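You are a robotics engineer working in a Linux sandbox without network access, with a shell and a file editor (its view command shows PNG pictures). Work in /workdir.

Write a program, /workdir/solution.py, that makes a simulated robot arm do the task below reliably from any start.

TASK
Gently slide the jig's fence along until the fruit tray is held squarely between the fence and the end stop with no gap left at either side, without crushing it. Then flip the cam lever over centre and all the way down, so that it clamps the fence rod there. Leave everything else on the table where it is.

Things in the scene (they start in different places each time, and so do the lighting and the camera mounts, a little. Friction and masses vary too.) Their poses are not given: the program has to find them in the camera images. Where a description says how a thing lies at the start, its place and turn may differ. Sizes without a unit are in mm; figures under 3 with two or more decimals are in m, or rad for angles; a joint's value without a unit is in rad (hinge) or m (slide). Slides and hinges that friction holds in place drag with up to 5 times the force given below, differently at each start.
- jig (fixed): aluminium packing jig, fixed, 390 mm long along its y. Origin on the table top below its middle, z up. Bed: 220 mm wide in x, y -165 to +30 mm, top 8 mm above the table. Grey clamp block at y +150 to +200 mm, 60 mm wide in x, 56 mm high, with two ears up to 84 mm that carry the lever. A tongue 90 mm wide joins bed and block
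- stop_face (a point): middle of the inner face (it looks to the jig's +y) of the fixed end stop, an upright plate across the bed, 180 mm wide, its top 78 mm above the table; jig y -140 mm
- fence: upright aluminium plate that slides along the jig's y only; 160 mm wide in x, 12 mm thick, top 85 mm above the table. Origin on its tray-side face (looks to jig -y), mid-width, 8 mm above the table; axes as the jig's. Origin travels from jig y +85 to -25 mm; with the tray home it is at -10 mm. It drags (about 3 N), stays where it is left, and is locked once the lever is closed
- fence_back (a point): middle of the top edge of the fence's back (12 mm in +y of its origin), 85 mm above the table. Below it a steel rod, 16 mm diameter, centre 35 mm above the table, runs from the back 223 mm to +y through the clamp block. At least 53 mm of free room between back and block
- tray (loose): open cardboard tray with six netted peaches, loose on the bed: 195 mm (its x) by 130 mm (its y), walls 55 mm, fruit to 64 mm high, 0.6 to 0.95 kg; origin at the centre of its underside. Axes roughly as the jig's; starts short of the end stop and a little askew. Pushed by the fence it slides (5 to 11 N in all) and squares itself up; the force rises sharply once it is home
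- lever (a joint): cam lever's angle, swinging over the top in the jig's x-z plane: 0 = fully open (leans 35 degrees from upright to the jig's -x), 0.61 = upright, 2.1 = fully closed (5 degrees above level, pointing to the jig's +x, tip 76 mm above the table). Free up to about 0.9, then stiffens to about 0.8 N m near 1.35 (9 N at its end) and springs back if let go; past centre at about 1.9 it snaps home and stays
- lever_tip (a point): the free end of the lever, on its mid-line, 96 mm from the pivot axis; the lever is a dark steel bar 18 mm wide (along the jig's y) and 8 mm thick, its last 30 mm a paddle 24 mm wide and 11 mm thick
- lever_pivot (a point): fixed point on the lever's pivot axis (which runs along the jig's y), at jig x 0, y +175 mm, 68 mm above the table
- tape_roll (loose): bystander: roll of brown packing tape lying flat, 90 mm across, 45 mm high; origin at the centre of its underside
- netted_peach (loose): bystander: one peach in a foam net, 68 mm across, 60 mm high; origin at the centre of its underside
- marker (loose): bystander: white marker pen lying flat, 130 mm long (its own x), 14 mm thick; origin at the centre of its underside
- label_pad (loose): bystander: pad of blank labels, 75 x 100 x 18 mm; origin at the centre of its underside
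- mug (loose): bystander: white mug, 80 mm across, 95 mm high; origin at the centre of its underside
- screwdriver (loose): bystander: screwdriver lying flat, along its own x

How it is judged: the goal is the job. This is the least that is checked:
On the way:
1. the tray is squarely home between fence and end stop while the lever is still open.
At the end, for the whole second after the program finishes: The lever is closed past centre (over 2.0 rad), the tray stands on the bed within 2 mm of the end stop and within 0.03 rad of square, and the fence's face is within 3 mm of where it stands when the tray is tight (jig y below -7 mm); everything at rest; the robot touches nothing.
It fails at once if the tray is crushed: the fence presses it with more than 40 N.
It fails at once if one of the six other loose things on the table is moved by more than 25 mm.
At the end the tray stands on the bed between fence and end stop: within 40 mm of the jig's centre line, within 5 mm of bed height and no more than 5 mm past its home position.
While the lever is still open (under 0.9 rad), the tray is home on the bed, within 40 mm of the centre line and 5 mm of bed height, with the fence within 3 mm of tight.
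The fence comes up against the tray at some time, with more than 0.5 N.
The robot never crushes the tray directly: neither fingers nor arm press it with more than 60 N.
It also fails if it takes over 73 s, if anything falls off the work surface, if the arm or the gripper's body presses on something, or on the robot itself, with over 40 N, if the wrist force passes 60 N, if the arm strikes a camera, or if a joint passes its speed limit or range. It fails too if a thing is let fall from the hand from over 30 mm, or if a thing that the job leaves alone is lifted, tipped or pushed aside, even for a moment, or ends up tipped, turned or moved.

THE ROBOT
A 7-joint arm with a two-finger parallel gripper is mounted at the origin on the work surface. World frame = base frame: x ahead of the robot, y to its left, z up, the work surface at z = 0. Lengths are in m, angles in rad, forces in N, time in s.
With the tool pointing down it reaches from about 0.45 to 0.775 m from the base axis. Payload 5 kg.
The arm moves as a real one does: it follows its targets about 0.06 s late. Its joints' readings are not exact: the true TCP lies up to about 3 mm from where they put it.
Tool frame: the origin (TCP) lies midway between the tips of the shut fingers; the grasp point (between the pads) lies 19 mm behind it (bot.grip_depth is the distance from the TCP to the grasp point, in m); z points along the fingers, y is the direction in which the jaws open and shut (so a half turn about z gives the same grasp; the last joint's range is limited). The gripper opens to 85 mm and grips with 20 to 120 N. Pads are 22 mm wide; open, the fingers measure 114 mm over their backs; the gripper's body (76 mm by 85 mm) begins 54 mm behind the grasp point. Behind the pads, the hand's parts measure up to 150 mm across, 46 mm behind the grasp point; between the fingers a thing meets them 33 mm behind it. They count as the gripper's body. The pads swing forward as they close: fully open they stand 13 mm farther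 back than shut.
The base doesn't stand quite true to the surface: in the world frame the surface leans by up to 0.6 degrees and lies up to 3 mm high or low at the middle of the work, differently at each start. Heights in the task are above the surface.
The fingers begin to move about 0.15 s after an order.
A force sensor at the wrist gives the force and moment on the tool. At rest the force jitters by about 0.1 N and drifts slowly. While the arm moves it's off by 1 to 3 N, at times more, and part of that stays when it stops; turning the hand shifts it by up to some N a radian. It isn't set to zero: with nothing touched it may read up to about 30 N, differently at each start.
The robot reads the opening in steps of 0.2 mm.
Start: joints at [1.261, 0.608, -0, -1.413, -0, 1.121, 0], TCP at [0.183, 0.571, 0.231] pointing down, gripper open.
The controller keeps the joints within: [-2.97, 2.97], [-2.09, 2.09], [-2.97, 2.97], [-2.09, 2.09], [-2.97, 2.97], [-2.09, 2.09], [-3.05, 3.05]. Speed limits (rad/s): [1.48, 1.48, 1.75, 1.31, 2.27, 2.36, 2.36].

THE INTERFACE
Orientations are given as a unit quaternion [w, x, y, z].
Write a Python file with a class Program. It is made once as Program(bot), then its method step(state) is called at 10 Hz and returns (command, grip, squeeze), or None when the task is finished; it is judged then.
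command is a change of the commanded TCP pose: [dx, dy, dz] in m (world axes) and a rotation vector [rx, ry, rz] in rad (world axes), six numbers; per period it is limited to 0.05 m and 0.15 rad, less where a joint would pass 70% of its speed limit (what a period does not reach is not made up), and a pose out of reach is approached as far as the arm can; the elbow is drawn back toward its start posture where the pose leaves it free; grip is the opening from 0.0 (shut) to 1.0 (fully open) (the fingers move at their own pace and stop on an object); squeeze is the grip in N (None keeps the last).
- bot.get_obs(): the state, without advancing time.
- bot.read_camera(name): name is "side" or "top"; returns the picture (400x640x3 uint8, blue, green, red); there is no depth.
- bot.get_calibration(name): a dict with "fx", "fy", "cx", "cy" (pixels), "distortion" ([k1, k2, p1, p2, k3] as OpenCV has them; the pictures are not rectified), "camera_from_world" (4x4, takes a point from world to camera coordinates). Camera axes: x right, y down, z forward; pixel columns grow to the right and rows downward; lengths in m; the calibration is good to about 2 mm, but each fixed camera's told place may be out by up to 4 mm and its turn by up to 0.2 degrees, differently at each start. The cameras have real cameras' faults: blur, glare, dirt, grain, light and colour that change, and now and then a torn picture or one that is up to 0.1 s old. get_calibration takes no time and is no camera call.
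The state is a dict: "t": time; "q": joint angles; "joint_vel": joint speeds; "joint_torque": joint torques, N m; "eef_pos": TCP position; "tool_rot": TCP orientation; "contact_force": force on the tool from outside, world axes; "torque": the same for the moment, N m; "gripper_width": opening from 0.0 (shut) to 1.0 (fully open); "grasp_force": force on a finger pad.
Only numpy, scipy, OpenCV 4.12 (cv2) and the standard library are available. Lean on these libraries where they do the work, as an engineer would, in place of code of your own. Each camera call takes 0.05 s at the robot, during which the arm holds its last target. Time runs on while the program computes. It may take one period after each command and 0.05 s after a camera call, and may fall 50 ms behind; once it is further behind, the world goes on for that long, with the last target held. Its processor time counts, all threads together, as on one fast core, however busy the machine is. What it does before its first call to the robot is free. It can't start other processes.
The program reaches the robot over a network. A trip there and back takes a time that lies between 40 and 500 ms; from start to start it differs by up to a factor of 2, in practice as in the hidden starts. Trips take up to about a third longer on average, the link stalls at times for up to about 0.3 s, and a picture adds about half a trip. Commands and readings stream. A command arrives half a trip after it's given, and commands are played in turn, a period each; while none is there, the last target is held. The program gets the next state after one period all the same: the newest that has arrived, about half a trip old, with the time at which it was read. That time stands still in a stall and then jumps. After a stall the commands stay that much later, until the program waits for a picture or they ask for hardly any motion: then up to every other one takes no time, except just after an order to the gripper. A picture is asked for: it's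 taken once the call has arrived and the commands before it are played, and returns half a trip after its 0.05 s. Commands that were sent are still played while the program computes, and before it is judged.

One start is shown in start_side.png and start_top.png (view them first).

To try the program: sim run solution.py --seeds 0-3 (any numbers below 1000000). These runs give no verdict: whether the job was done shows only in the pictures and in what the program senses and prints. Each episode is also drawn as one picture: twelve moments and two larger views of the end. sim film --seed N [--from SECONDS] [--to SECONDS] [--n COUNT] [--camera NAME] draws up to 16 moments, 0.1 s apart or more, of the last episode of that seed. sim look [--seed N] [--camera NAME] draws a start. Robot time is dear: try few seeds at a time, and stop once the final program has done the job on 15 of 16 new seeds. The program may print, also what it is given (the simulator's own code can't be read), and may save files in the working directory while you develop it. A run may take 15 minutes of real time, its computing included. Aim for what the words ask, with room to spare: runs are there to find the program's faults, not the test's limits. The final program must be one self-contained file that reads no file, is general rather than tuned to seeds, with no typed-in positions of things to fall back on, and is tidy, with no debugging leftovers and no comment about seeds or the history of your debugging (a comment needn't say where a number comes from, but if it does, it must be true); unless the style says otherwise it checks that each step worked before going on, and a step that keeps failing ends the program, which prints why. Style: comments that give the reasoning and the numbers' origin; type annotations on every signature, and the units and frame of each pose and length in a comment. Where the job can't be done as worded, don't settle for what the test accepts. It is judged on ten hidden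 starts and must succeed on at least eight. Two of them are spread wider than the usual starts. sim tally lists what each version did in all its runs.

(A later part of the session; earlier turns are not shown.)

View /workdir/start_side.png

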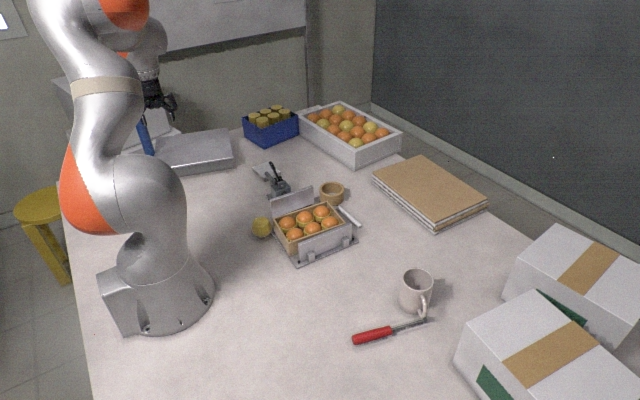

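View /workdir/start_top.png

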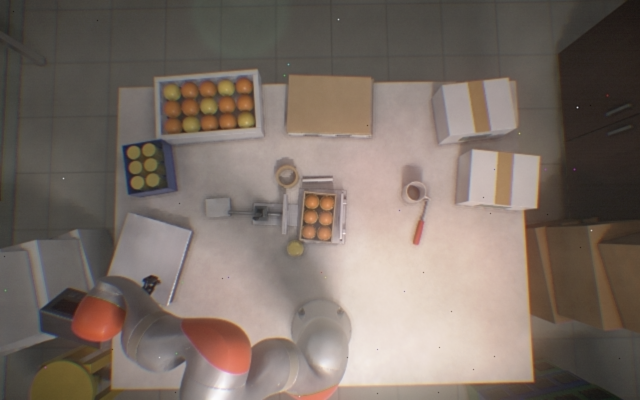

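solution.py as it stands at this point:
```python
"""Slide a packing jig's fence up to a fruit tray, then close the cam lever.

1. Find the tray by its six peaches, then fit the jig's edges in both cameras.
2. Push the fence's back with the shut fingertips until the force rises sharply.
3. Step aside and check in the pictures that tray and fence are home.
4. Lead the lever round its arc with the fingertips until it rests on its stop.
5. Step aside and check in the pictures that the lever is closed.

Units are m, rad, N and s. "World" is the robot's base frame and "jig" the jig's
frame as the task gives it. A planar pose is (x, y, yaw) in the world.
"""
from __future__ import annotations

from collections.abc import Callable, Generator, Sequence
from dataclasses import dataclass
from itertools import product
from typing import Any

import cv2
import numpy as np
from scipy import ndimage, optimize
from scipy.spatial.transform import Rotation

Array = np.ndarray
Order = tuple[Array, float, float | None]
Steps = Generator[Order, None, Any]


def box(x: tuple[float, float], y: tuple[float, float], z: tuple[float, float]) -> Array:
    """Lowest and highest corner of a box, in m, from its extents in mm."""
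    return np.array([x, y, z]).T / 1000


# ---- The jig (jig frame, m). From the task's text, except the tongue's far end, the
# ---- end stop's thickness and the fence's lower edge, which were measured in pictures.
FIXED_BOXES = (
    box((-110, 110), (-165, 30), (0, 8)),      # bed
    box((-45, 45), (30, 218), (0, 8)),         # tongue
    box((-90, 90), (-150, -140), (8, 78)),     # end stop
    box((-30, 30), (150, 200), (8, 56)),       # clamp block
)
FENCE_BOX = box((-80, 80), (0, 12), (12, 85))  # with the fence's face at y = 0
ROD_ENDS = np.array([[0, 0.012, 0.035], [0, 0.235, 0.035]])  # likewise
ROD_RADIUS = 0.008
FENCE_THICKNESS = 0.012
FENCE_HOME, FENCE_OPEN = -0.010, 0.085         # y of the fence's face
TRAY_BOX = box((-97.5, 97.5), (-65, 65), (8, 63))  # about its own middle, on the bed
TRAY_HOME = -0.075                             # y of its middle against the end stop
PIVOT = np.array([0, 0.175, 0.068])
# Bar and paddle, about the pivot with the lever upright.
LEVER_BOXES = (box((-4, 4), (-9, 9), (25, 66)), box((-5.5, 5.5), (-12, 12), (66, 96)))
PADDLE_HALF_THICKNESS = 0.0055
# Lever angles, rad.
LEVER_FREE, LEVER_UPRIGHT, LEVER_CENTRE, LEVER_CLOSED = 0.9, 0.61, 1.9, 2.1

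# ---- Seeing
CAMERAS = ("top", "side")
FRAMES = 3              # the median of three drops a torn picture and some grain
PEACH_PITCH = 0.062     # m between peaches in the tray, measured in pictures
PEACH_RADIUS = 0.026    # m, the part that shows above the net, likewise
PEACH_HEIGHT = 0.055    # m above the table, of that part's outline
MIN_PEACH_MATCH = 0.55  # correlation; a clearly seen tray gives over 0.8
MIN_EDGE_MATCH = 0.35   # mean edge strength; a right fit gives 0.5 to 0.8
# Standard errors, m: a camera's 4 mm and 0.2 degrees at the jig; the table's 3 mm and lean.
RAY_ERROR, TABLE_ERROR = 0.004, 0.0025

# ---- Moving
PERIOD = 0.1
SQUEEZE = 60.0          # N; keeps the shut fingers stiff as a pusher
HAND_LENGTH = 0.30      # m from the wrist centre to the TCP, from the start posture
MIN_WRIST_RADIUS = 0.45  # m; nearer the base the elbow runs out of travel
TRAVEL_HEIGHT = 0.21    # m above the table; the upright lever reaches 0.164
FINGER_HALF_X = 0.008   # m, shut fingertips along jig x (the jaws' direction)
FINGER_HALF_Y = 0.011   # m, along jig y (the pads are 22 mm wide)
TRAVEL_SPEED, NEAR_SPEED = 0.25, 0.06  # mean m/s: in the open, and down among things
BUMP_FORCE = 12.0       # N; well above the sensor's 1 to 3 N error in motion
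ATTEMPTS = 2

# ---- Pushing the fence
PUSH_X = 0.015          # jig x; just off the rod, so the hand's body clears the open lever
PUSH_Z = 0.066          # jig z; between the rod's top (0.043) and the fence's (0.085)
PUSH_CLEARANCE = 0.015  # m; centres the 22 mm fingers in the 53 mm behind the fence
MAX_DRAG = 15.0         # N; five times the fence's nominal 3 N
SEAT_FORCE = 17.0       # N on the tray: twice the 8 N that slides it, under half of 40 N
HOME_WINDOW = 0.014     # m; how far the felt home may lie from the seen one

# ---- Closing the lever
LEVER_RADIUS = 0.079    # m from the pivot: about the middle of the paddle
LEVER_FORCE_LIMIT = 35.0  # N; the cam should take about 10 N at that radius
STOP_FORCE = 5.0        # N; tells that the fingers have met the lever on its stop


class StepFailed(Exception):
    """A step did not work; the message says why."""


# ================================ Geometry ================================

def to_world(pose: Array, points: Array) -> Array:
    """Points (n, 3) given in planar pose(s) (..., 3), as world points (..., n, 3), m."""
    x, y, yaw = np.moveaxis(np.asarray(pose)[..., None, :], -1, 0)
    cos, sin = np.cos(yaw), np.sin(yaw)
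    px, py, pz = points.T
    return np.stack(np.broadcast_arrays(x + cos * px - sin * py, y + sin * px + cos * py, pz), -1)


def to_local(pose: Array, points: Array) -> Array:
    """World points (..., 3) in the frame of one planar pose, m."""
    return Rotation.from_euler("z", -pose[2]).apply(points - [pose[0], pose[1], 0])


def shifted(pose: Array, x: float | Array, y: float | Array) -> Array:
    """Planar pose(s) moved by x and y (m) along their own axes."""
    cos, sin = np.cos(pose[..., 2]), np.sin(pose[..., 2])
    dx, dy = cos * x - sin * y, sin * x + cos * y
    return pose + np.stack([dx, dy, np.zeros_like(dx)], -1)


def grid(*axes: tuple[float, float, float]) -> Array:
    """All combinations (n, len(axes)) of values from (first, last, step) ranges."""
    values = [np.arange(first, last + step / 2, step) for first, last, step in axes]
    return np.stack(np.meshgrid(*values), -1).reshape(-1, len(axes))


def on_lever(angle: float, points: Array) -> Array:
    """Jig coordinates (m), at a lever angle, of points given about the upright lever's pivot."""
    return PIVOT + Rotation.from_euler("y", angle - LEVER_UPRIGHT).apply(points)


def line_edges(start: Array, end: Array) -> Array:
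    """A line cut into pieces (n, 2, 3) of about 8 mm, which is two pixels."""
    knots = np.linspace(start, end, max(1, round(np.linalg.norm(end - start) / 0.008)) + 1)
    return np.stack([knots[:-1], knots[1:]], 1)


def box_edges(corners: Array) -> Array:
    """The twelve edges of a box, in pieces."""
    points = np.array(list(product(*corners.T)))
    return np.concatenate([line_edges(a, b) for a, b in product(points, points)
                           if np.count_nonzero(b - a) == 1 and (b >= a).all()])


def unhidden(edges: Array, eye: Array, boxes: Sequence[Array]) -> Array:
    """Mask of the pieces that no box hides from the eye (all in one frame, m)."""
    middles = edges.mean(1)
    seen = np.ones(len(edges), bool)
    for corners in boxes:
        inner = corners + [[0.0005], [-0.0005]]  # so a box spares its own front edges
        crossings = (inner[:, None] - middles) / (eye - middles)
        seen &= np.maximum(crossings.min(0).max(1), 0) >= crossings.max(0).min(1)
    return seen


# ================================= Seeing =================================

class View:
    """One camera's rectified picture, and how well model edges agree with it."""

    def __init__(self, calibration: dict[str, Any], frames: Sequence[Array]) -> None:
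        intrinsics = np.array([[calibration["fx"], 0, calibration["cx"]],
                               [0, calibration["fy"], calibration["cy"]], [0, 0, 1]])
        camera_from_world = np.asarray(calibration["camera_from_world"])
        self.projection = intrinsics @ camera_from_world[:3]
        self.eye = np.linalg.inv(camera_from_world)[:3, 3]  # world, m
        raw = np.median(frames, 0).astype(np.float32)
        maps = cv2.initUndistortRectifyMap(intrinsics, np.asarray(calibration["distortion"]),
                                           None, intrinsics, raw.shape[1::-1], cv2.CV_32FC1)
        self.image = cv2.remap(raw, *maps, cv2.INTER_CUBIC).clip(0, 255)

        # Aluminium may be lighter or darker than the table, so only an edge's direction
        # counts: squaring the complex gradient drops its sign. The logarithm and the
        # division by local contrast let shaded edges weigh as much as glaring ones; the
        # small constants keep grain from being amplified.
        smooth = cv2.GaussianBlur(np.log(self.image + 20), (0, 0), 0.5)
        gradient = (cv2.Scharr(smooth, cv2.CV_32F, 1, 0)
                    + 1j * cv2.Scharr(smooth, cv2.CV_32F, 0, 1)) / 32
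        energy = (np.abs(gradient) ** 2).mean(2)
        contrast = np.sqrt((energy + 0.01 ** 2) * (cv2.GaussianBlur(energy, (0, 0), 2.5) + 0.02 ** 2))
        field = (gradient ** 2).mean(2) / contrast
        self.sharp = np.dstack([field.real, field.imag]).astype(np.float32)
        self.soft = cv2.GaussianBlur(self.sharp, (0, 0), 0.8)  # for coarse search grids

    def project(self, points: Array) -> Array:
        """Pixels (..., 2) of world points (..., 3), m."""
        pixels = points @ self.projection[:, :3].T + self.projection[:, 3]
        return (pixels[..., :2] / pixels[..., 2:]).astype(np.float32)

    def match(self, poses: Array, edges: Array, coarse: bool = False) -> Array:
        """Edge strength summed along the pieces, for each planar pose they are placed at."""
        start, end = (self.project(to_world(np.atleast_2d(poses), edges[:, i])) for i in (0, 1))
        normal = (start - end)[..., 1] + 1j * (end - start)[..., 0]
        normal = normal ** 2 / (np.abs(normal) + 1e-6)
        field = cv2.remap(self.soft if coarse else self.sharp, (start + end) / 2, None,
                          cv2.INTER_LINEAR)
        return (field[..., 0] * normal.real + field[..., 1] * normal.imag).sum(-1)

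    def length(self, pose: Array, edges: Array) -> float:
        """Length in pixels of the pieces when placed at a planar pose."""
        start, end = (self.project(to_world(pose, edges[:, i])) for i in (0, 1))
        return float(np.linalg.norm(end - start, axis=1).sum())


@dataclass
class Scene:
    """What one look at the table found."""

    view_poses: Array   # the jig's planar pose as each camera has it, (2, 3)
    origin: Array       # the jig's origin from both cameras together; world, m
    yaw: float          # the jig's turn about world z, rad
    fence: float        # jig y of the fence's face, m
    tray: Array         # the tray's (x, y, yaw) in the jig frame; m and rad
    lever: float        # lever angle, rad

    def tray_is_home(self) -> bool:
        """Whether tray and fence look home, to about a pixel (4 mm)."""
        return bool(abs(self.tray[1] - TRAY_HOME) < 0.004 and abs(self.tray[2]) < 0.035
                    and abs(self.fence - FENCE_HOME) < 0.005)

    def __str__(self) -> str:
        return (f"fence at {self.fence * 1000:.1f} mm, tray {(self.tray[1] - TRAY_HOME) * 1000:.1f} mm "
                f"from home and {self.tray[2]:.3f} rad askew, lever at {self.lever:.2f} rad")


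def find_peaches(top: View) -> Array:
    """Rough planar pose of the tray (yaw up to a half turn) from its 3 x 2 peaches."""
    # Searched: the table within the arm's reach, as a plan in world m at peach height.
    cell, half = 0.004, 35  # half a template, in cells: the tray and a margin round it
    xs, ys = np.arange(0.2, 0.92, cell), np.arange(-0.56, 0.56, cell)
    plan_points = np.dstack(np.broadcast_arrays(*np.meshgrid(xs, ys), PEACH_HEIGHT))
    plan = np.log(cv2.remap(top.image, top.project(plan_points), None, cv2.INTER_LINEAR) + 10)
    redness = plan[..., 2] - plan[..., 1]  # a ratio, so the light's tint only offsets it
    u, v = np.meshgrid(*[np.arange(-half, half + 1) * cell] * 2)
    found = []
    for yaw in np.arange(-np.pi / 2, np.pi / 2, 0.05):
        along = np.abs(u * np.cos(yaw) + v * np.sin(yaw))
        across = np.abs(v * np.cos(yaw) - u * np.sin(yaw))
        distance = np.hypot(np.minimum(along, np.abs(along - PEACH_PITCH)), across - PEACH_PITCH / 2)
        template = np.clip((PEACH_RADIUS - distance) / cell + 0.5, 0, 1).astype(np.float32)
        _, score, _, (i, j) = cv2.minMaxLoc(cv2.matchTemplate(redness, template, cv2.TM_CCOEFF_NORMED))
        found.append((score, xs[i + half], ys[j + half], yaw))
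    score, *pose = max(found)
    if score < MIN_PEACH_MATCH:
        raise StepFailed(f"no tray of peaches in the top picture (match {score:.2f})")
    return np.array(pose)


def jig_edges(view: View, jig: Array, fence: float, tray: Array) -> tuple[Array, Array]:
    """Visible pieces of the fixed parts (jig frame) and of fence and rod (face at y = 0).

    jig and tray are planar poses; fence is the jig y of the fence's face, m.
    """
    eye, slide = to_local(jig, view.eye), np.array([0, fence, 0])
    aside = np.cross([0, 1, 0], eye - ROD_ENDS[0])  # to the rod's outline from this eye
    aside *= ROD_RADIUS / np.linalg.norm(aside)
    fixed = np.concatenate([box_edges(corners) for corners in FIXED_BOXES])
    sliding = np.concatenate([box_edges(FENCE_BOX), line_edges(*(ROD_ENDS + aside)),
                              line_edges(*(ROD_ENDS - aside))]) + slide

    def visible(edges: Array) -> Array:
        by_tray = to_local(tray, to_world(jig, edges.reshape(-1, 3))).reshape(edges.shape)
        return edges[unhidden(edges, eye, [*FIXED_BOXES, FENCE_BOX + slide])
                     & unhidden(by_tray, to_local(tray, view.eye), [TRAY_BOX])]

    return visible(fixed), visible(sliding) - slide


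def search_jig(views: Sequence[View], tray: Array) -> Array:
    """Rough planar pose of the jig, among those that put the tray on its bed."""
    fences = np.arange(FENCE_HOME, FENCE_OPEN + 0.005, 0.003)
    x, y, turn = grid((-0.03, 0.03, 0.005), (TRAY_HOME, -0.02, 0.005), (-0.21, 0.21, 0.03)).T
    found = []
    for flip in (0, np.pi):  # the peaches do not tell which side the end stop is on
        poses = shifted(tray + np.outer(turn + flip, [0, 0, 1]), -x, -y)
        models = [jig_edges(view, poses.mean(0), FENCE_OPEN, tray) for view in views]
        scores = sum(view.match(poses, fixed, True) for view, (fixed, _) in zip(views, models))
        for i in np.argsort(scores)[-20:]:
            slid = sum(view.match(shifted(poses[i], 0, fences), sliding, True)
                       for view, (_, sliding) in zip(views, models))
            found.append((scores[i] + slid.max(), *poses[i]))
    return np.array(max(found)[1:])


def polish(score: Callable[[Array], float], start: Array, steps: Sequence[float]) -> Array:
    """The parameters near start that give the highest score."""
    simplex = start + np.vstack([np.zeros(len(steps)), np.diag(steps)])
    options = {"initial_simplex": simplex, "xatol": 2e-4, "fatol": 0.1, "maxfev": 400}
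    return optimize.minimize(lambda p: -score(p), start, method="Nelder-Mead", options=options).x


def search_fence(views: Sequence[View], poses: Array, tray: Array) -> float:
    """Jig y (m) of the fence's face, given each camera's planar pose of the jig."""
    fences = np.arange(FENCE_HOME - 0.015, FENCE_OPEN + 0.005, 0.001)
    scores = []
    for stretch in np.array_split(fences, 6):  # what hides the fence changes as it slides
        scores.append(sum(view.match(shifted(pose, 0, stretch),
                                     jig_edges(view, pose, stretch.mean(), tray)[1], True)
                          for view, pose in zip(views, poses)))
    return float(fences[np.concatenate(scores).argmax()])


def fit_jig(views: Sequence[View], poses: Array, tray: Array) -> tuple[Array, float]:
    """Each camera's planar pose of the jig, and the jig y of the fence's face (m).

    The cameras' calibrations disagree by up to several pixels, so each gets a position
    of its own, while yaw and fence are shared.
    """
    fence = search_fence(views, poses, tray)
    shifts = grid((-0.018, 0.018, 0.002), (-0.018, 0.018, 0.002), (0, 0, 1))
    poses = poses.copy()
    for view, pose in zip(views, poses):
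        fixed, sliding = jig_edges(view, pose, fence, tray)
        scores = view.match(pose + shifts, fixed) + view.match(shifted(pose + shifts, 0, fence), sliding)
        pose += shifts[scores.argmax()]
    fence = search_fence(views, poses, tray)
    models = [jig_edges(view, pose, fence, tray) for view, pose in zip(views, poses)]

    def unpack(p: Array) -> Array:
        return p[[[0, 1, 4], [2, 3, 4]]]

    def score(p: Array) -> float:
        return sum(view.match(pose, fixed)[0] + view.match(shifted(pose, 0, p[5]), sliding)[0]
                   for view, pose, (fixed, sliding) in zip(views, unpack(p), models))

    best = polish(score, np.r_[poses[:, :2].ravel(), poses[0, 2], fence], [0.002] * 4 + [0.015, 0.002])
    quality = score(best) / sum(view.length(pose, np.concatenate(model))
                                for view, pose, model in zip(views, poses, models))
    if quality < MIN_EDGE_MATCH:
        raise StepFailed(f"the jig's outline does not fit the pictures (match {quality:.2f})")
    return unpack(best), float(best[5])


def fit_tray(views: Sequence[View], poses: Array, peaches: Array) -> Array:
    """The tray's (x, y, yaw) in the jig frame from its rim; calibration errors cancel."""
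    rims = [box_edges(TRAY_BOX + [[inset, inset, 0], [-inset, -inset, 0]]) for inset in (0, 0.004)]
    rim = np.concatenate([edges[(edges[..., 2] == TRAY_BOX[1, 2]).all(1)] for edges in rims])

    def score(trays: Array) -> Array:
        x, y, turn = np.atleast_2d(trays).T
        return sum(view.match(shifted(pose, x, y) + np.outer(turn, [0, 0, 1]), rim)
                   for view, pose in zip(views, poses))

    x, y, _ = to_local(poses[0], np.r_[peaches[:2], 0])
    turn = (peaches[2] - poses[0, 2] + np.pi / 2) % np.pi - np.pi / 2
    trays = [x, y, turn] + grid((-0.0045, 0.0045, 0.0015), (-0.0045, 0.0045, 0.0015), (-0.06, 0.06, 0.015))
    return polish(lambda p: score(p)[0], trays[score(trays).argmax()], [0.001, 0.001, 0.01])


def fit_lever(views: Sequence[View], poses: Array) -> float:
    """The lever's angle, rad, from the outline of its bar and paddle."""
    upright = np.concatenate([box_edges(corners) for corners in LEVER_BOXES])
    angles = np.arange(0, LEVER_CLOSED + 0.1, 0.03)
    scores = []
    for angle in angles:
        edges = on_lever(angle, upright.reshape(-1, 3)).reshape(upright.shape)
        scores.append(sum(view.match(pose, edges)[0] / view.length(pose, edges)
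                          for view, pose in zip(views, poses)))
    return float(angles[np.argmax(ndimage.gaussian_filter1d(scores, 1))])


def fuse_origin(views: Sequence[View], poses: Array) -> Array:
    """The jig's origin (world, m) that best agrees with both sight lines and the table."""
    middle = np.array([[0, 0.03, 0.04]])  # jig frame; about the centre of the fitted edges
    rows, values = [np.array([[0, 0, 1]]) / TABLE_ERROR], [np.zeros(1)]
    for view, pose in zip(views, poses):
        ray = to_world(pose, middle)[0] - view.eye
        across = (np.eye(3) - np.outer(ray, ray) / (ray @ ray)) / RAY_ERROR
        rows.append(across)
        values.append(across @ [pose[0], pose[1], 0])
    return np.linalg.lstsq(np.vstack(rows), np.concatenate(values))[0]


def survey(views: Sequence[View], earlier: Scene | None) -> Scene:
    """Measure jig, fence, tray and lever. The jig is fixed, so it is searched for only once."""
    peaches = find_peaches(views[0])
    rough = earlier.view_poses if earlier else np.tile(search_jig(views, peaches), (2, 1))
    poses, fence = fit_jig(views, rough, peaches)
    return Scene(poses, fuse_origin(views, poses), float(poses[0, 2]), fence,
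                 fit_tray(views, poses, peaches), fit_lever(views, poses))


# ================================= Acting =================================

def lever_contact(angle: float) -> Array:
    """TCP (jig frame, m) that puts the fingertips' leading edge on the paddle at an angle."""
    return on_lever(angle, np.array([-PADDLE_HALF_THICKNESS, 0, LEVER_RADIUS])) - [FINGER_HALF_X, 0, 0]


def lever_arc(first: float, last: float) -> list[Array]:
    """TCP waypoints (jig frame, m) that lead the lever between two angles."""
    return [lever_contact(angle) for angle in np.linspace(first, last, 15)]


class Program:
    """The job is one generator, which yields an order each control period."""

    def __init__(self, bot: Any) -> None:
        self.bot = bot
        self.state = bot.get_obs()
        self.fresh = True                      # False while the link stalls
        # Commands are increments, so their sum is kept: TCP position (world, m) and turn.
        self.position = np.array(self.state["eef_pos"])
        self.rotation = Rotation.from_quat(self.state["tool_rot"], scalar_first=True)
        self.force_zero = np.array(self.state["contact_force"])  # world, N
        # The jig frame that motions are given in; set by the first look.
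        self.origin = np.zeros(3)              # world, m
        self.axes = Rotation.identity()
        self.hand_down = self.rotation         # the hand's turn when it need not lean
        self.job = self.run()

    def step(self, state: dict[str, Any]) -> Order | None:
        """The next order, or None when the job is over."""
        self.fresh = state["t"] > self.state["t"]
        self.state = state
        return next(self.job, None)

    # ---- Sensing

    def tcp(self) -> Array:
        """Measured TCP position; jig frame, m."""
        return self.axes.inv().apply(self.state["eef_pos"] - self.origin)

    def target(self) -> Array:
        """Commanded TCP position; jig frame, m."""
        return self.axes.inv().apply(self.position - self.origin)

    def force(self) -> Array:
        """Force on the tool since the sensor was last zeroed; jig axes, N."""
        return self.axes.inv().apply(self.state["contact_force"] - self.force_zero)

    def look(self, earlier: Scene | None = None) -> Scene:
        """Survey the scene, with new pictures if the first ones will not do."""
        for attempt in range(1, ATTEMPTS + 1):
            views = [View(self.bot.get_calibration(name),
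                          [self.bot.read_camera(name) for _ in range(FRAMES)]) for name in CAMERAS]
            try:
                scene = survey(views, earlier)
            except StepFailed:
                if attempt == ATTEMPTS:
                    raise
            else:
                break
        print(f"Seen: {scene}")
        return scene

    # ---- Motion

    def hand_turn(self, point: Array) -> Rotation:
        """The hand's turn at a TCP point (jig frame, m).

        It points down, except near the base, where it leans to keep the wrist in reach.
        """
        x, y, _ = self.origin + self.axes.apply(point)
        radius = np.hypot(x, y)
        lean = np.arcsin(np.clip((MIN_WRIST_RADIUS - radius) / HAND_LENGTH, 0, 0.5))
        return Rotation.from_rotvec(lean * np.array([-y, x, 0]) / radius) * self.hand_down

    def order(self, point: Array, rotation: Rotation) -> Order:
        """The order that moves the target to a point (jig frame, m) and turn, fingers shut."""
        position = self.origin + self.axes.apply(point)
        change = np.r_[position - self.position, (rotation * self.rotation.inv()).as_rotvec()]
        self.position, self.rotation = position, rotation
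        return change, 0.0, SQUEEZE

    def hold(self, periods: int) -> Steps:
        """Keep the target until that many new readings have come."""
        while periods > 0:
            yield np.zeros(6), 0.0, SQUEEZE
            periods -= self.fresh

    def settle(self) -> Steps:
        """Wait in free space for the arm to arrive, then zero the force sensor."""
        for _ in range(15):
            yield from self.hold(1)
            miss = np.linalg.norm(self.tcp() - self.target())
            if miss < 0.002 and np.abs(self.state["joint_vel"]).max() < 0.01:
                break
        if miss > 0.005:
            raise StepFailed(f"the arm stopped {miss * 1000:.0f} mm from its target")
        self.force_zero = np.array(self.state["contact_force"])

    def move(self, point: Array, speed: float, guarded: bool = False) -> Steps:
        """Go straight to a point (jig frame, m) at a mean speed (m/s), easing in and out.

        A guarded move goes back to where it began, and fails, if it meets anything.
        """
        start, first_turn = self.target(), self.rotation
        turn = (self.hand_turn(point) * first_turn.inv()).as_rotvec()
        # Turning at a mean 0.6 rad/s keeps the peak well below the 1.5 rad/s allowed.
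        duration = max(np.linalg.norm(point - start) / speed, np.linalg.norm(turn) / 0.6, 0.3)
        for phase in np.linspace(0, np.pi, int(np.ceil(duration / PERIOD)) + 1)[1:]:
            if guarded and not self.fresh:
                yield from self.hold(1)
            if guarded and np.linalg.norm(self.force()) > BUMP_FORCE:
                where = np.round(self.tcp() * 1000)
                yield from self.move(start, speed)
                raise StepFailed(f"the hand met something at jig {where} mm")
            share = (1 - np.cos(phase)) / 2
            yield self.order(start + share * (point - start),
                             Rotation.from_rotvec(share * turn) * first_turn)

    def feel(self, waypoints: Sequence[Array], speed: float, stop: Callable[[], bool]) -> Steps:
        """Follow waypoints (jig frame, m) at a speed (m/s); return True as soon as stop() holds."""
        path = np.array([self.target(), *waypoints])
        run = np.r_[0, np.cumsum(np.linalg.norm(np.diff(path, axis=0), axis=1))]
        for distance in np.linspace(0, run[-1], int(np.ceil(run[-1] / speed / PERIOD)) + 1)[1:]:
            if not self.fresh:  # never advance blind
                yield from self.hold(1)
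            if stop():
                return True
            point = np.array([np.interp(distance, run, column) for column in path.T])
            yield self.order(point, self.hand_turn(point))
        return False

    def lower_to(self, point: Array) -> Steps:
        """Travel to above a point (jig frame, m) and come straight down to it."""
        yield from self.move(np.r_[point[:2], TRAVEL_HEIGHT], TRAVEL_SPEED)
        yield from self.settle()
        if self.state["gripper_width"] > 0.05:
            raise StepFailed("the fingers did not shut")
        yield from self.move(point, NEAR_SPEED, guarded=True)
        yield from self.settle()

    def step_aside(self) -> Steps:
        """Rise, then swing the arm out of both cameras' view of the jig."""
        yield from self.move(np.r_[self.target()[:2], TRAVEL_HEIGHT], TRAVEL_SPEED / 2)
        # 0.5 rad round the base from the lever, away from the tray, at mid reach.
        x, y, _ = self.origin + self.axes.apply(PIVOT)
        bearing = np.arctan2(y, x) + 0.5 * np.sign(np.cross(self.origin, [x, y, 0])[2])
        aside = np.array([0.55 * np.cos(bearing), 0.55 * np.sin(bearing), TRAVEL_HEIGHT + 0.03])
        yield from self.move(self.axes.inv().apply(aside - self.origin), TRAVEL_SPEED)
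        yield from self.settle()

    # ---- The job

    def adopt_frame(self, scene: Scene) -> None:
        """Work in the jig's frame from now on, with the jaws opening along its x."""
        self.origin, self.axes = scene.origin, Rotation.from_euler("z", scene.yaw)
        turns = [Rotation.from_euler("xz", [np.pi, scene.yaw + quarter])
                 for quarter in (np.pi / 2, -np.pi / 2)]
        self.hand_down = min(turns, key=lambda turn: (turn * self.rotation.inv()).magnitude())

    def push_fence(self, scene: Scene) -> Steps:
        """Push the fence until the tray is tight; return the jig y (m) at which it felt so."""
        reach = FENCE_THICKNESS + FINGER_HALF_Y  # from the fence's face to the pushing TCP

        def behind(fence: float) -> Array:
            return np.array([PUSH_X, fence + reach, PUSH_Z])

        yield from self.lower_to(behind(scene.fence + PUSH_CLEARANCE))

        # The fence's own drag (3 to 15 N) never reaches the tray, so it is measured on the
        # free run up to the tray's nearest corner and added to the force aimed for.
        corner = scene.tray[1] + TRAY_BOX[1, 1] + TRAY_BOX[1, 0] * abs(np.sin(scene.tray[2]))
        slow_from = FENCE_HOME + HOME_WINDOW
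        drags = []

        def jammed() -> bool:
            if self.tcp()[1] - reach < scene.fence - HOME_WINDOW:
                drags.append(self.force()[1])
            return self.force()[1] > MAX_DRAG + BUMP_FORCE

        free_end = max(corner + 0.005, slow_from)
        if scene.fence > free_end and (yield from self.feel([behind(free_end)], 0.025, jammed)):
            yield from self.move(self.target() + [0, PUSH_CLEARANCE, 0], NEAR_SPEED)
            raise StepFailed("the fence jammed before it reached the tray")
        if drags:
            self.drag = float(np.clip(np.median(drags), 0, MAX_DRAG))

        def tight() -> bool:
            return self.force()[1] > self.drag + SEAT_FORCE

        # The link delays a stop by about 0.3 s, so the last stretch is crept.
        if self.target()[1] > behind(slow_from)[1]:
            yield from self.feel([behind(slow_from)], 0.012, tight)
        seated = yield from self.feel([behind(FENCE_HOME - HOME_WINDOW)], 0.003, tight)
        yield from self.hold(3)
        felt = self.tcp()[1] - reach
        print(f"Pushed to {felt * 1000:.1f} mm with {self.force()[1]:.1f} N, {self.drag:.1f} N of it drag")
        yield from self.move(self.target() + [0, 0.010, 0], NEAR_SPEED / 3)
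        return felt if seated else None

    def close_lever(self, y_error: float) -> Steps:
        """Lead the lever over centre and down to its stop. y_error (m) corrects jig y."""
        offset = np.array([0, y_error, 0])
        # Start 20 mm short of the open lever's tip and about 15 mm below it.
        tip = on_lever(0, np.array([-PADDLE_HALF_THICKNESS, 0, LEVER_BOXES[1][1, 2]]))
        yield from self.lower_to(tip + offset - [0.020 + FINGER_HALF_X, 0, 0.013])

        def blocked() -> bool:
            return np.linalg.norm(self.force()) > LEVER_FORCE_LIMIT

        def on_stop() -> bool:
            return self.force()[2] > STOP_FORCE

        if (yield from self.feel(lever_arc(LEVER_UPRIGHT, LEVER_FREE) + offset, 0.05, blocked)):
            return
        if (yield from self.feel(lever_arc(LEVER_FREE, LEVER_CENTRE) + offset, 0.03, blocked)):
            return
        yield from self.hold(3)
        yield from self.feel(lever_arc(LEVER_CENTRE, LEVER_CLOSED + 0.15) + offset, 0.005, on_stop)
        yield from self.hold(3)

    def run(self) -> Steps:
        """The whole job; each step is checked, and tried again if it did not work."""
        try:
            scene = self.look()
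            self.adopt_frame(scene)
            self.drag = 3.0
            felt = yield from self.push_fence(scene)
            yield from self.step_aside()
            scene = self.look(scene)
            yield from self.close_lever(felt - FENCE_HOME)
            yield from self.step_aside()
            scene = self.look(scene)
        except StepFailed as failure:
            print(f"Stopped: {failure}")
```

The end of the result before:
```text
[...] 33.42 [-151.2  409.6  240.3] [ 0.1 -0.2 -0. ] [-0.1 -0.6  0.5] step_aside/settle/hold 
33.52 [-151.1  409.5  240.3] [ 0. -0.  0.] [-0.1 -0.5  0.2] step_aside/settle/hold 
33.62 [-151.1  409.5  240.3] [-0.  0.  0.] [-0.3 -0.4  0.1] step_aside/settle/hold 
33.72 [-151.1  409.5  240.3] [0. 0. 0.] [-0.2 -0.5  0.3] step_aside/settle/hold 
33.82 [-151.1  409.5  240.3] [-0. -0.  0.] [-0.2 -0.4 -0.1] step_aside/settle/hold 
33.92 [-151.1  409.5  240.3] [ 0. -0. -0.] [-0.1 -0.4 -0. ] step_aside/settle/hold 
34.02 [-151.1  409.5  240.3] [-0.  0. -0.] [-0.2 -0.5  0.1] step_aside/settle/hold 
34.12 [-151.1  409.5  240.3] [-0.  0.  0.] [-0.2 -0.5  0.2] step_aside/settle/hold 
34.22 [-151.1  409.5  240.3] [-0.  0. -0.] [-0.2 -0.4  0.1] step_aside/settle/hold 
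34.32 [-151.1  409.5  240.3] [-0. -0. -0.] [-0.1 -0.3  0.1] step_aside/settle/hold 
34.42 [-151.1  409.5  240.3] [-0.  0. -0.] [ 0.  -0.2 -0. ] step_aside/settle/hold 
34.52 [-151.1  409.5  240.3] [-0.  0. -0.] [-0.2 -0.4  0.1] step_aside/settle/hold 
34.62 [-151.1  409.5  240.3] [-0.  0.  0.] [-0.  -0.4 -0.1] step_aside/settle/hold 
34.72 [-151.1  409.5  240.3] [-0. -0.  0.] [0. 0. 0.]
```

```bash
cd /workdir; cat > ov.py <<'E'
import pickle,sys
from solution import *
def looks(f):
    d=pickle.load(open(f,'rb'));P=d['pics'];s=None;n=2*FRAMES
    for k in range(len(P)//n):
        V=[View(d['cal'][c],[im for m,im in P[k*n:k*n+n] if m==c]) for c in CAMERAS]
        s=survey(V,s);yield V,s
def draw(V,s):
    row=[]
    for v,j in zip(V,s.view_poses):
        c=v.project(to_world(j,np.array([[0,.03,.05]])))[0].astype(int)-[70,48]
        im=v.image[c[1]:c[1]+96,c[0]:c[0]+140];im=cv2.resize((im*240/np.percentile(im,99)).clip(0,255).astype('uint8'),None,fx=6,fy=6,interpolation=cv2.INTER_CUBIC)
        t=shifted(j,*s.tray[:2])+[0,0,s.tray[2]]
        m=jig_edges(v,j,s.fence,t);e=box_edges(TRAY_BOX);e=e[(e[...,2]>.06).all(1)]
        lv=np.concatenate([box_edges(b) for b in LEVER_BOXES]);lv=on_lever(s.lever,lv.reshape(-1,3)).reshape(lv.shape)
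        for e,pp,col in((m[0],j,(0,255,0)),(m[1],shifted(j,0,s.fence),(0,0,255)),(e,t,(255,0,0)),(lv,j,(0,255,255))):
            for u in (v.project(to_world(pp,e.mean(1)))-c+.5)*6-.5: cv2.circle(im,tuple(u.round().astype(int)),1,col,-1)
        row.append(im)
    return np.hstack(row)
if __name__=='__main__':
    R=[]
    for f in sys.argv[1:]:
        L=list(looks(f))
        for V,s in L: print(f,s)
        R+=[draw(*l) for l in (L if len(sys.argv)==2 else L[-1:])]
    cv2.imwrite('o1.png',np.vstack(R))
E
python3 ov.py logs/557_-42.pkl
```

View /workdir/o1.png

```text
logs/557_-42.pkl fence at 84.0 mm, tray 15.1 mm from home and -0.055 rad askew, lever at 0.18 rad
logs/557_-42.pkl fence at -9.6 mm, tray 3.1 mm from home and 0.014 rad askew, lever at 0.18 rad
logs/557_-42.pkl fence at -9.8 mm, tray 2.9 mm from home and 0.025 rad askew, lever at 1.83 rad
```

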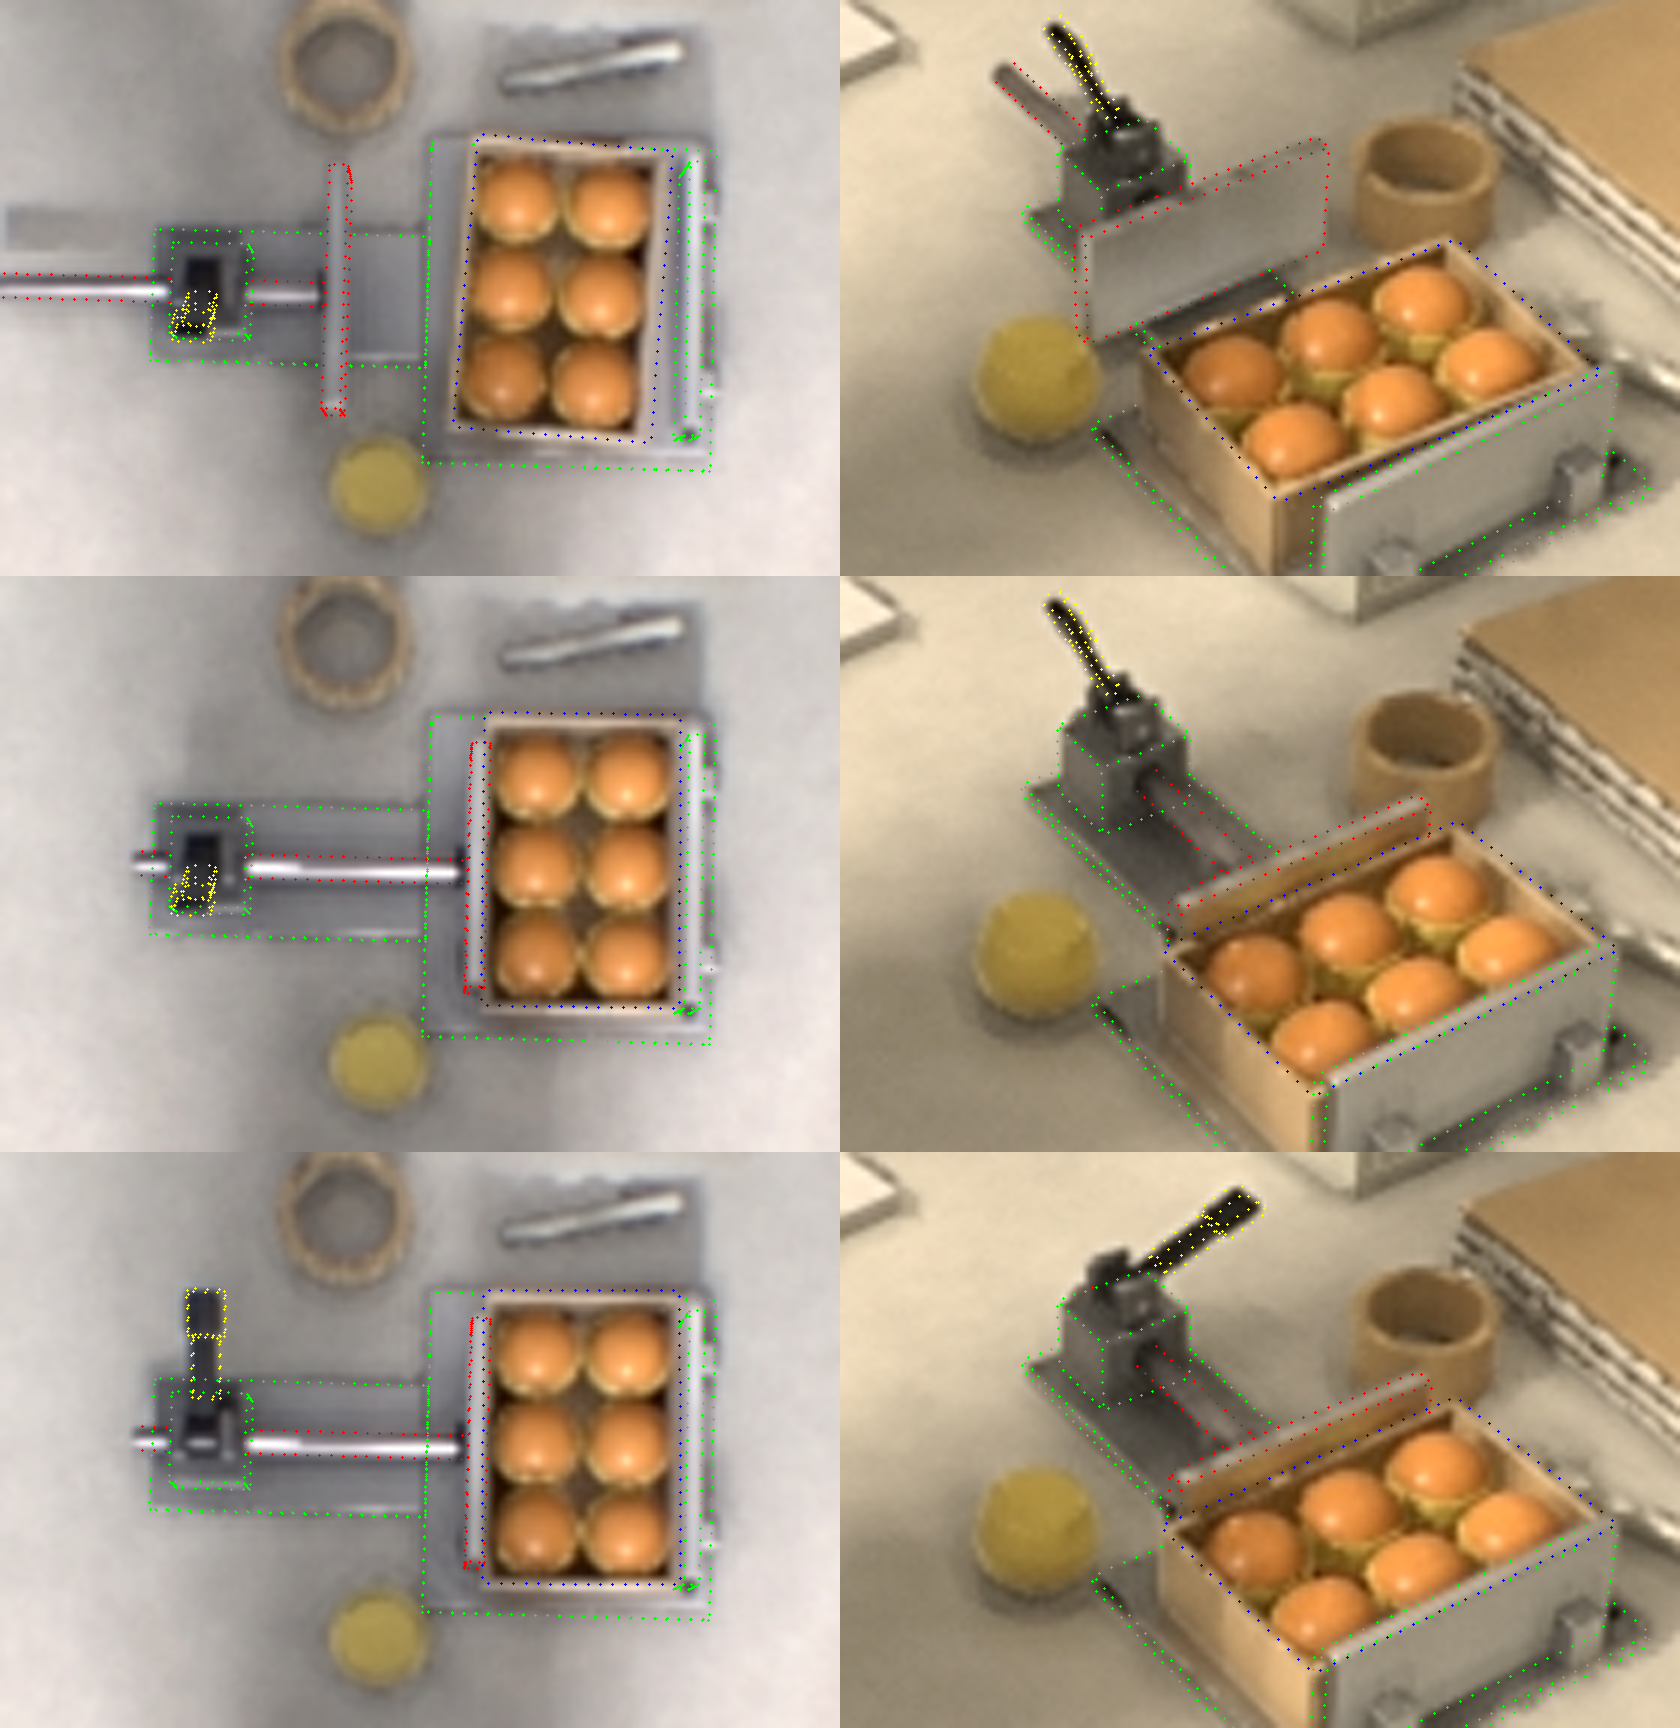

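```bash
cd /workdir; python3 - <<'E'
import re
s=open('solution.py').read()
def rep(a,b):
    global s
    assert s.count(a)==1,a
    s=s.replace(a,b)
def between(a,b,new):
    global s
    i=s.index(a);j=s.index(b,i) if b else len(s)
    s=s[:i]+new+s[j:]
between('def fit_tray(','def fit_lever(','')
between('    def tray_is_home','def find_peaches','''    def tray_is_home(self) -> bool:
        """Whether the tray looks tight, to about a pixel (4 mm).

        The fence decides: it cannot be home unless the tray before it is home and square.
        """
        return bool(abs(self.fence - FENCE_HOME) < 0.004
                    and abs(self.tray[0]) < 0.04 and abs(self.tray[1] - TRAY_HOME) < 0.015)

    def lever_is_closed(self) -> bool:
        """Whether the lever looks fully down, to about a pixel at its tip (0.1 rad)."""
        return self.lever > LEVER_CLOSED - 0.1

    def __str__(self) -> str:
        return (f"fence at {self.fence * 1000:.1f} mm, tray at {self.tray[1] * 1000:.0f} mm, "
                f"lever at {self.lever:.2f} rad")


''')
rep("# the tray's (x, y, yaw) in the jig frame; m and rad","# the tray's rough (x, y, yaw) in the jig frame; m and rad")
rep('''    return Scene(poses, fuse_origin(views, poses), float(poses[0, 2]), fence,
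                 fit_tray(views, poses, peaches), fit_lever(views, poses))''',
'''    yaw = float(poses[0, 2])
    tray = np.r_[to_local(poses[0], np.r_[peaches[:2], 0])[:2],
                 (peaches[2] - yaw + np.pi / 2) % np.pi - np.pi / 2]
    return Scene(poses, fuse_origin(views, poses), yaw, fence, tray, fit_lever(views, poses))''')
rep("MIN_WRIST_RADIUS = 0.45  # m; nearer the base the elbow runs out of travel","MIN_WRIST_RADIUS = 0.44  # m; at about 0.41 the elbow runs out of travel")
between("MAX_DRAG =","class StepFailed",'''MIN_DRAG, MAX_DRAG = 3.0, 15.0  # N; the fence's nominal drag, and five times that
SEAT_FORCE = 15.0       # N on the tray: about twice what slides it, far below the 40 N crush
RETRY_FORCE = 5.0       # N more on a second push
HOME_WINDOW = 0.020     # m; felt and seen home may differ by camera, arm and finger errors
# The arm is about 10 N/mm stiff and a stop takes effect some 0.2 s late, so creeping at
# this speed (m/s) overshoots a force threshold by about 6 N.
CREEP_SPEED = 0.003

# ---- Closing the lever
LEVER_RADIUS = 0.079    # m from the pivot: about the middle of the paddle
LEVER_FORCE_LIMIT = 40.0  # N; cam, hinge and pad friction together take about 20 N
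STOP_RISE = 8.0         # N; the force falls towards centre, so a rise there is the lever's stop


''')
between("        for _ in range(15):","        self.force_zero = np","""        for _ in range(15):
            yield from self.hold(1)
            miss = np.linalg.norm(self.tcp() - self.target())
            if miss < 0.001:
                break
        if miss > 0.005:
            raise StepFailed(f"the arm stopped {miss * 1000:.0f} mm from its target")
        yield from self.hold(2)
""")
rep("        self.job = self.run()","        self.drag = MIN_DRAG                   # N; the fence's, until it is measured\n        self.job = self.run()")
between("    def push_fence(",None,'''    def push_fence(self, scene: Scene, attempt: int) -> Steps:
        """Push the fence until the tray is felt to be tight, then let go of it."""
        self.adopt_frame(scene)
        reach = FENCE_THICKNESS + FINGER_HALF_Y  # m from the fence's face to the pushing TCP
        drags: list[float] = []

        def behind(fence: float) -> Array:
            """TCP (jig frame, m) that touches the fence when its face is at this jig y."""
            return np.array([PUSH_X, fence + reach, PUSH_Z])

        def jammed() -> bool:
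            push = self.force()[1]
            if push > MIN_DRAG / 2:  # in touch with the fence
                drags.append(push)
            return push > MAX_DRAG + BUMP_FORCE

        def tight() -> bool:
            return self.force()[1] > self.drag + SEAT_FORCE + attempt * RETRY_FORCE

        yield from self.lower_to(behind(scene.fence + PUSH_CLEARANCE))

        # The fence's own drag never reaches the tray, so it is measured on the free run up
        # to the tray's nearest corner and added to the force aimed for.
        corner = scene.tray[1] + TRAY_BOX[1, 1] + TRAY_BOX[1, 0] * abs(np.sin(scene.tray[2]))
        creep_from = FENCE_HOME + HOME_WINDOW
        free_to = max(corner + 0.005, creep_from)
        stuck = scene.fence > free_to and (yield from self.feel([behind(free_to)], 0.025, jammed))
        seated = False
        if not stuck:
            if len(drags) >= 3:
                self.drag = min(float(np.median(drags)), MAX_DRAG)
            if self.target()[1] > behind(creep_from)[1]:
                yield from self.feel([behind(creep_from)], 0.012, tight)
            seated = yield from self.feel([behind(FENCE_HOME - HOME_WINDOW)], CREEP_SPEED, tight)
        yield from self.hold(3)
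        felt, push = self.tcp()[1] - reach, self.force()[1]
        print(f"Fence pushed to {felt * 1000:.1f} mm with {push:.1f} N, {self.drag:.1f} N of it drag")
        yield from self.move(self.target() + [0, 0.010, 0], NEAR_SPEED / 3)
        if not seated or abs(felt - FENCE_HOME) > HOME_WINDOW:
            raise StepFailed("the force did not rise where the tray should be home")
        # Touch gives jig y better than the cameras do, and the paddle is only 24 mm wide.
        self.origin = self.origin + self.axes.apply([0, felt - FENCE_HOME, 0])

    def close_lever(self, scene: Scene, attempt: int) -> Steps:
        """Lead the lever over centre and press it down until its stop is felt.

        Hinge friction can hold it short of closed, so its snap is not relied on.
        """
        if attempt and scene.lever > LEVER_FREE:
            # Left leaning over by an earlier try: start on the arc, 0.3 rad (24 mm) above it.
            angle = scene.lever - 0.3
            yield from self.lower_to(lever_contact(angle))
        else:
            # Start 25 mm short of the tip and 15 mm below it; the side of the fingers then
            # tips the free lever upright, and their ends take over from there.
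            angle = LEVER_UPRIGHT
            tip = on_lever(min(scene.lever, angle), np.array([-PADDLE_HALF_THICKNESS, 0, LEVER_LENGTH]))
            yield from self.lower_to(tip - [0.025 + FINGER_HALF_X, 0, 0.015])
        least = np.inf  # N; the lowest downward push since centre

        def blocked() -> bool:
            return np.linalg.norm(self.force()) > LEVER_FORCE_LIMIT

        def on_stop() -> bool:
            nonlocal least
            least = min(least, self.force()[2])
            return self.force()[2] > least + STOP_RISE

        if (yield from self.feel(lever_arc(angle, LEVER_CENTRE), 0.03, blocked)):
            raise StepFailed(f"the lever resisted with over {LEVER_FORCE_LIMIT:.0f} N")
        # Up to 0.2 rad (16 mm) past closed, to allow for errors in height.
        stopped = yield from self.feel(lever_arc(LEVER_CENTRE, LEVER_CLOSED + 0.2), CREEP_SPEED, on_stop)
        if not stopped:
            raise StepFailed("the lever's stop was not felt")
        print(f"Lever stopped with the fingertips {self.tcp()[2] * 1000:.1f} mm above the table")

    def achieve(self, aim: str, act: Callable[[Scene, int], Steps],
                looks_done: Callable[[Scene], bool], scene: Scene) -> Steps:
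        """Act until both touch and pictures say that the aim is met; return the new scene."""
        for attempt in range(ATTEMPTS):
            trouble = None
            try:
                yield from act(scene, attempt)
            except StepFailed as failure:
                trouble = str(failure)
            yield from self.step_aside()
            scene = self.look(scene)
            if trouble is None and looks_done(scene):
                return scene
            trouble = trouble or "the pictures do not show it done"
            print(f"Try {attempt + 1} to {aim} failed: {trouble}")
        raise StepFailed(f"could not {aim}: {trouble}")

    def run(self) -> Steps:
        """The whole job; a step that keeps failing ends it."""
        try:
            scene = self.look()
            scene = yield from self.achieve("seat the tray", self.push_fence, Scene.tray_is_home, scene)
            scene = yield from self.achieve("close the lever", self.close_lever, Scene.lever_is_closed, scene)
            if not scene.tray_is_home():
                raise StepFailed("the lever is closed, but the tray no longer looks tight")
            print("Done: the tray is tight and the lever closed")
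        except StepFailed as failure:
            print(f"Stopped: {failure}")
''')
rep("PADDLE_HALF_THICKNESS = 0.0055","LEVER_LENGTH, PADDLE_HALF_THICKNESS = 0.096, 0.0055")
open('solution.py','w').write(s)
s=open('ov.py').read()
E
cat solution.py tail.py > dev.py; time sim run dev.py --seeds 0-3
```

```text
seed 0: ran (54.61 s, 1.16 s of it while the program computed)
  peaks (forces smoothed over 0.04 s; joint_speed as a share of its limit): {'wrist_N': 28.06, 'joint_speed': 0.46}
  printed:
    Seen: fence at 69.7 mm, tray at -51 mm, lever at 0.42 rad
    Fence pushed to -10.3 mm with 23.7 N, 3.4 N of it drag
    Seen: fence at -8.7 mm, tray at -75 mm, lever at 0.42 rad
    Lever stopped with the fingertips 82.8 mm above the table
    Seen: fence at -8.7 mm, tray at -75 mm, lever at 1.98 rad
    Try 1 to close the lever failed: the pictures do not show it done
    Lever stopped with the fingertips 83.0 mm above the table
    Seen: fence at -9.0 mm, tray at -75 mm, lever at 1.98 rad
    Try 2 to close the lever failed: the pictures do not show it done
    Stopped: could not close the lever: the pictures do not show it done
    logs/431_123.pkl [ 4.310e-01  1.227e-01 -4.000e-04] -0.061 qmax [1.26 0.79 0.13 1.93 0.07 1.12 1.22]
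seed 1: ran (45.9 s, 0.97 s of it while the program computed)
  peaks (forces smoothed over 0.04 s; joint_speed as a share of its limit): {'wrist_N': 23.44, 'joint_speed': 0.49}
  printed:
    Seen: fence at 77.4 mm, tray at -54 mm, lever at 0.18 rad
    Fence pushed to -12.7 mm with 22.9 N, 3.5 N of it drag
    Seen: fence at -11.1 mm, tray at -77 mm, lever at 0.12 rad
    Lever stopped with the fingertips 78.4 mm above the table
    Seen: fence at -11.2 mm, tray at -77 mm, lever at 2.10 rad
    Done: the tray is tight and the lever closed
    logs/534_-35.pkl [ 0.5344 -0.0354 -0.0013] 0.177 qmax [1.26 0.8  0.11 1.99 0.06 1.12 1.79]
seed 2: ran (43.01 s, 1.05 s of it while the program computed)
  peaks (forces smoothed over 0.04 s; joint_speed as a share of its limit): {'wrist_N': 22.28, 'joint_speed': 0.48}
  printed:
    Seen: fence at 68.2 mm, tray at -64 mm, lever at 0.30 rad
    Fence pushed to -13.5 mm with 22.3 N, 3.3 N of it drag
    Seen: fence at -8.9 mm, tray at -77 mm, lever at 0.33 rad
    Lever stopped with the fingertips 78.7 mm above the table
    Seen: fence at -8.7 mm, tray at -77 mm, lever at 2.01 rad
    Done: the tray is tight and the lever closed
    logs/472_-165.pkl [ 0.4721 -0.1648 -0.0005] -0.213 qmax [1.26 0.78 0.24 1.97 0.12 1.12 1.67]
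seed 3: stopped at 25.97 s: the force at the wrist passed 60 N (25.97 s, 0.8 s of it while the program computed)
  peaks (forces smoothed over 0.04 s; joint_speed as a share of its limit): {'wrist_N': 60.87, 'joint_speed': 0.46}
  printed:
    Seen: fence at 84.0 mm, tray at -58 mm, lever at 0.18 rad
    Fence pushed to -4.1 mm with 21.9 N, 3.8 N of it drag
    Seen: fence at -9.5 mm, tray at -75 mm, lever at 0.18 rad
seed 0 drawn, picture: /workdir/pics/film_11_0.png
seed 1 drawn, picture: /workdir/pics/film_11_1.png
seed 2 drawn, picture: /workdir/pics/film_11_2.png
seed 3 drawn, picture: /workdir/pics/film_11_3.png
4 run

real	4m50.215s
user	0m0.076s
sys	0m0.031s
```

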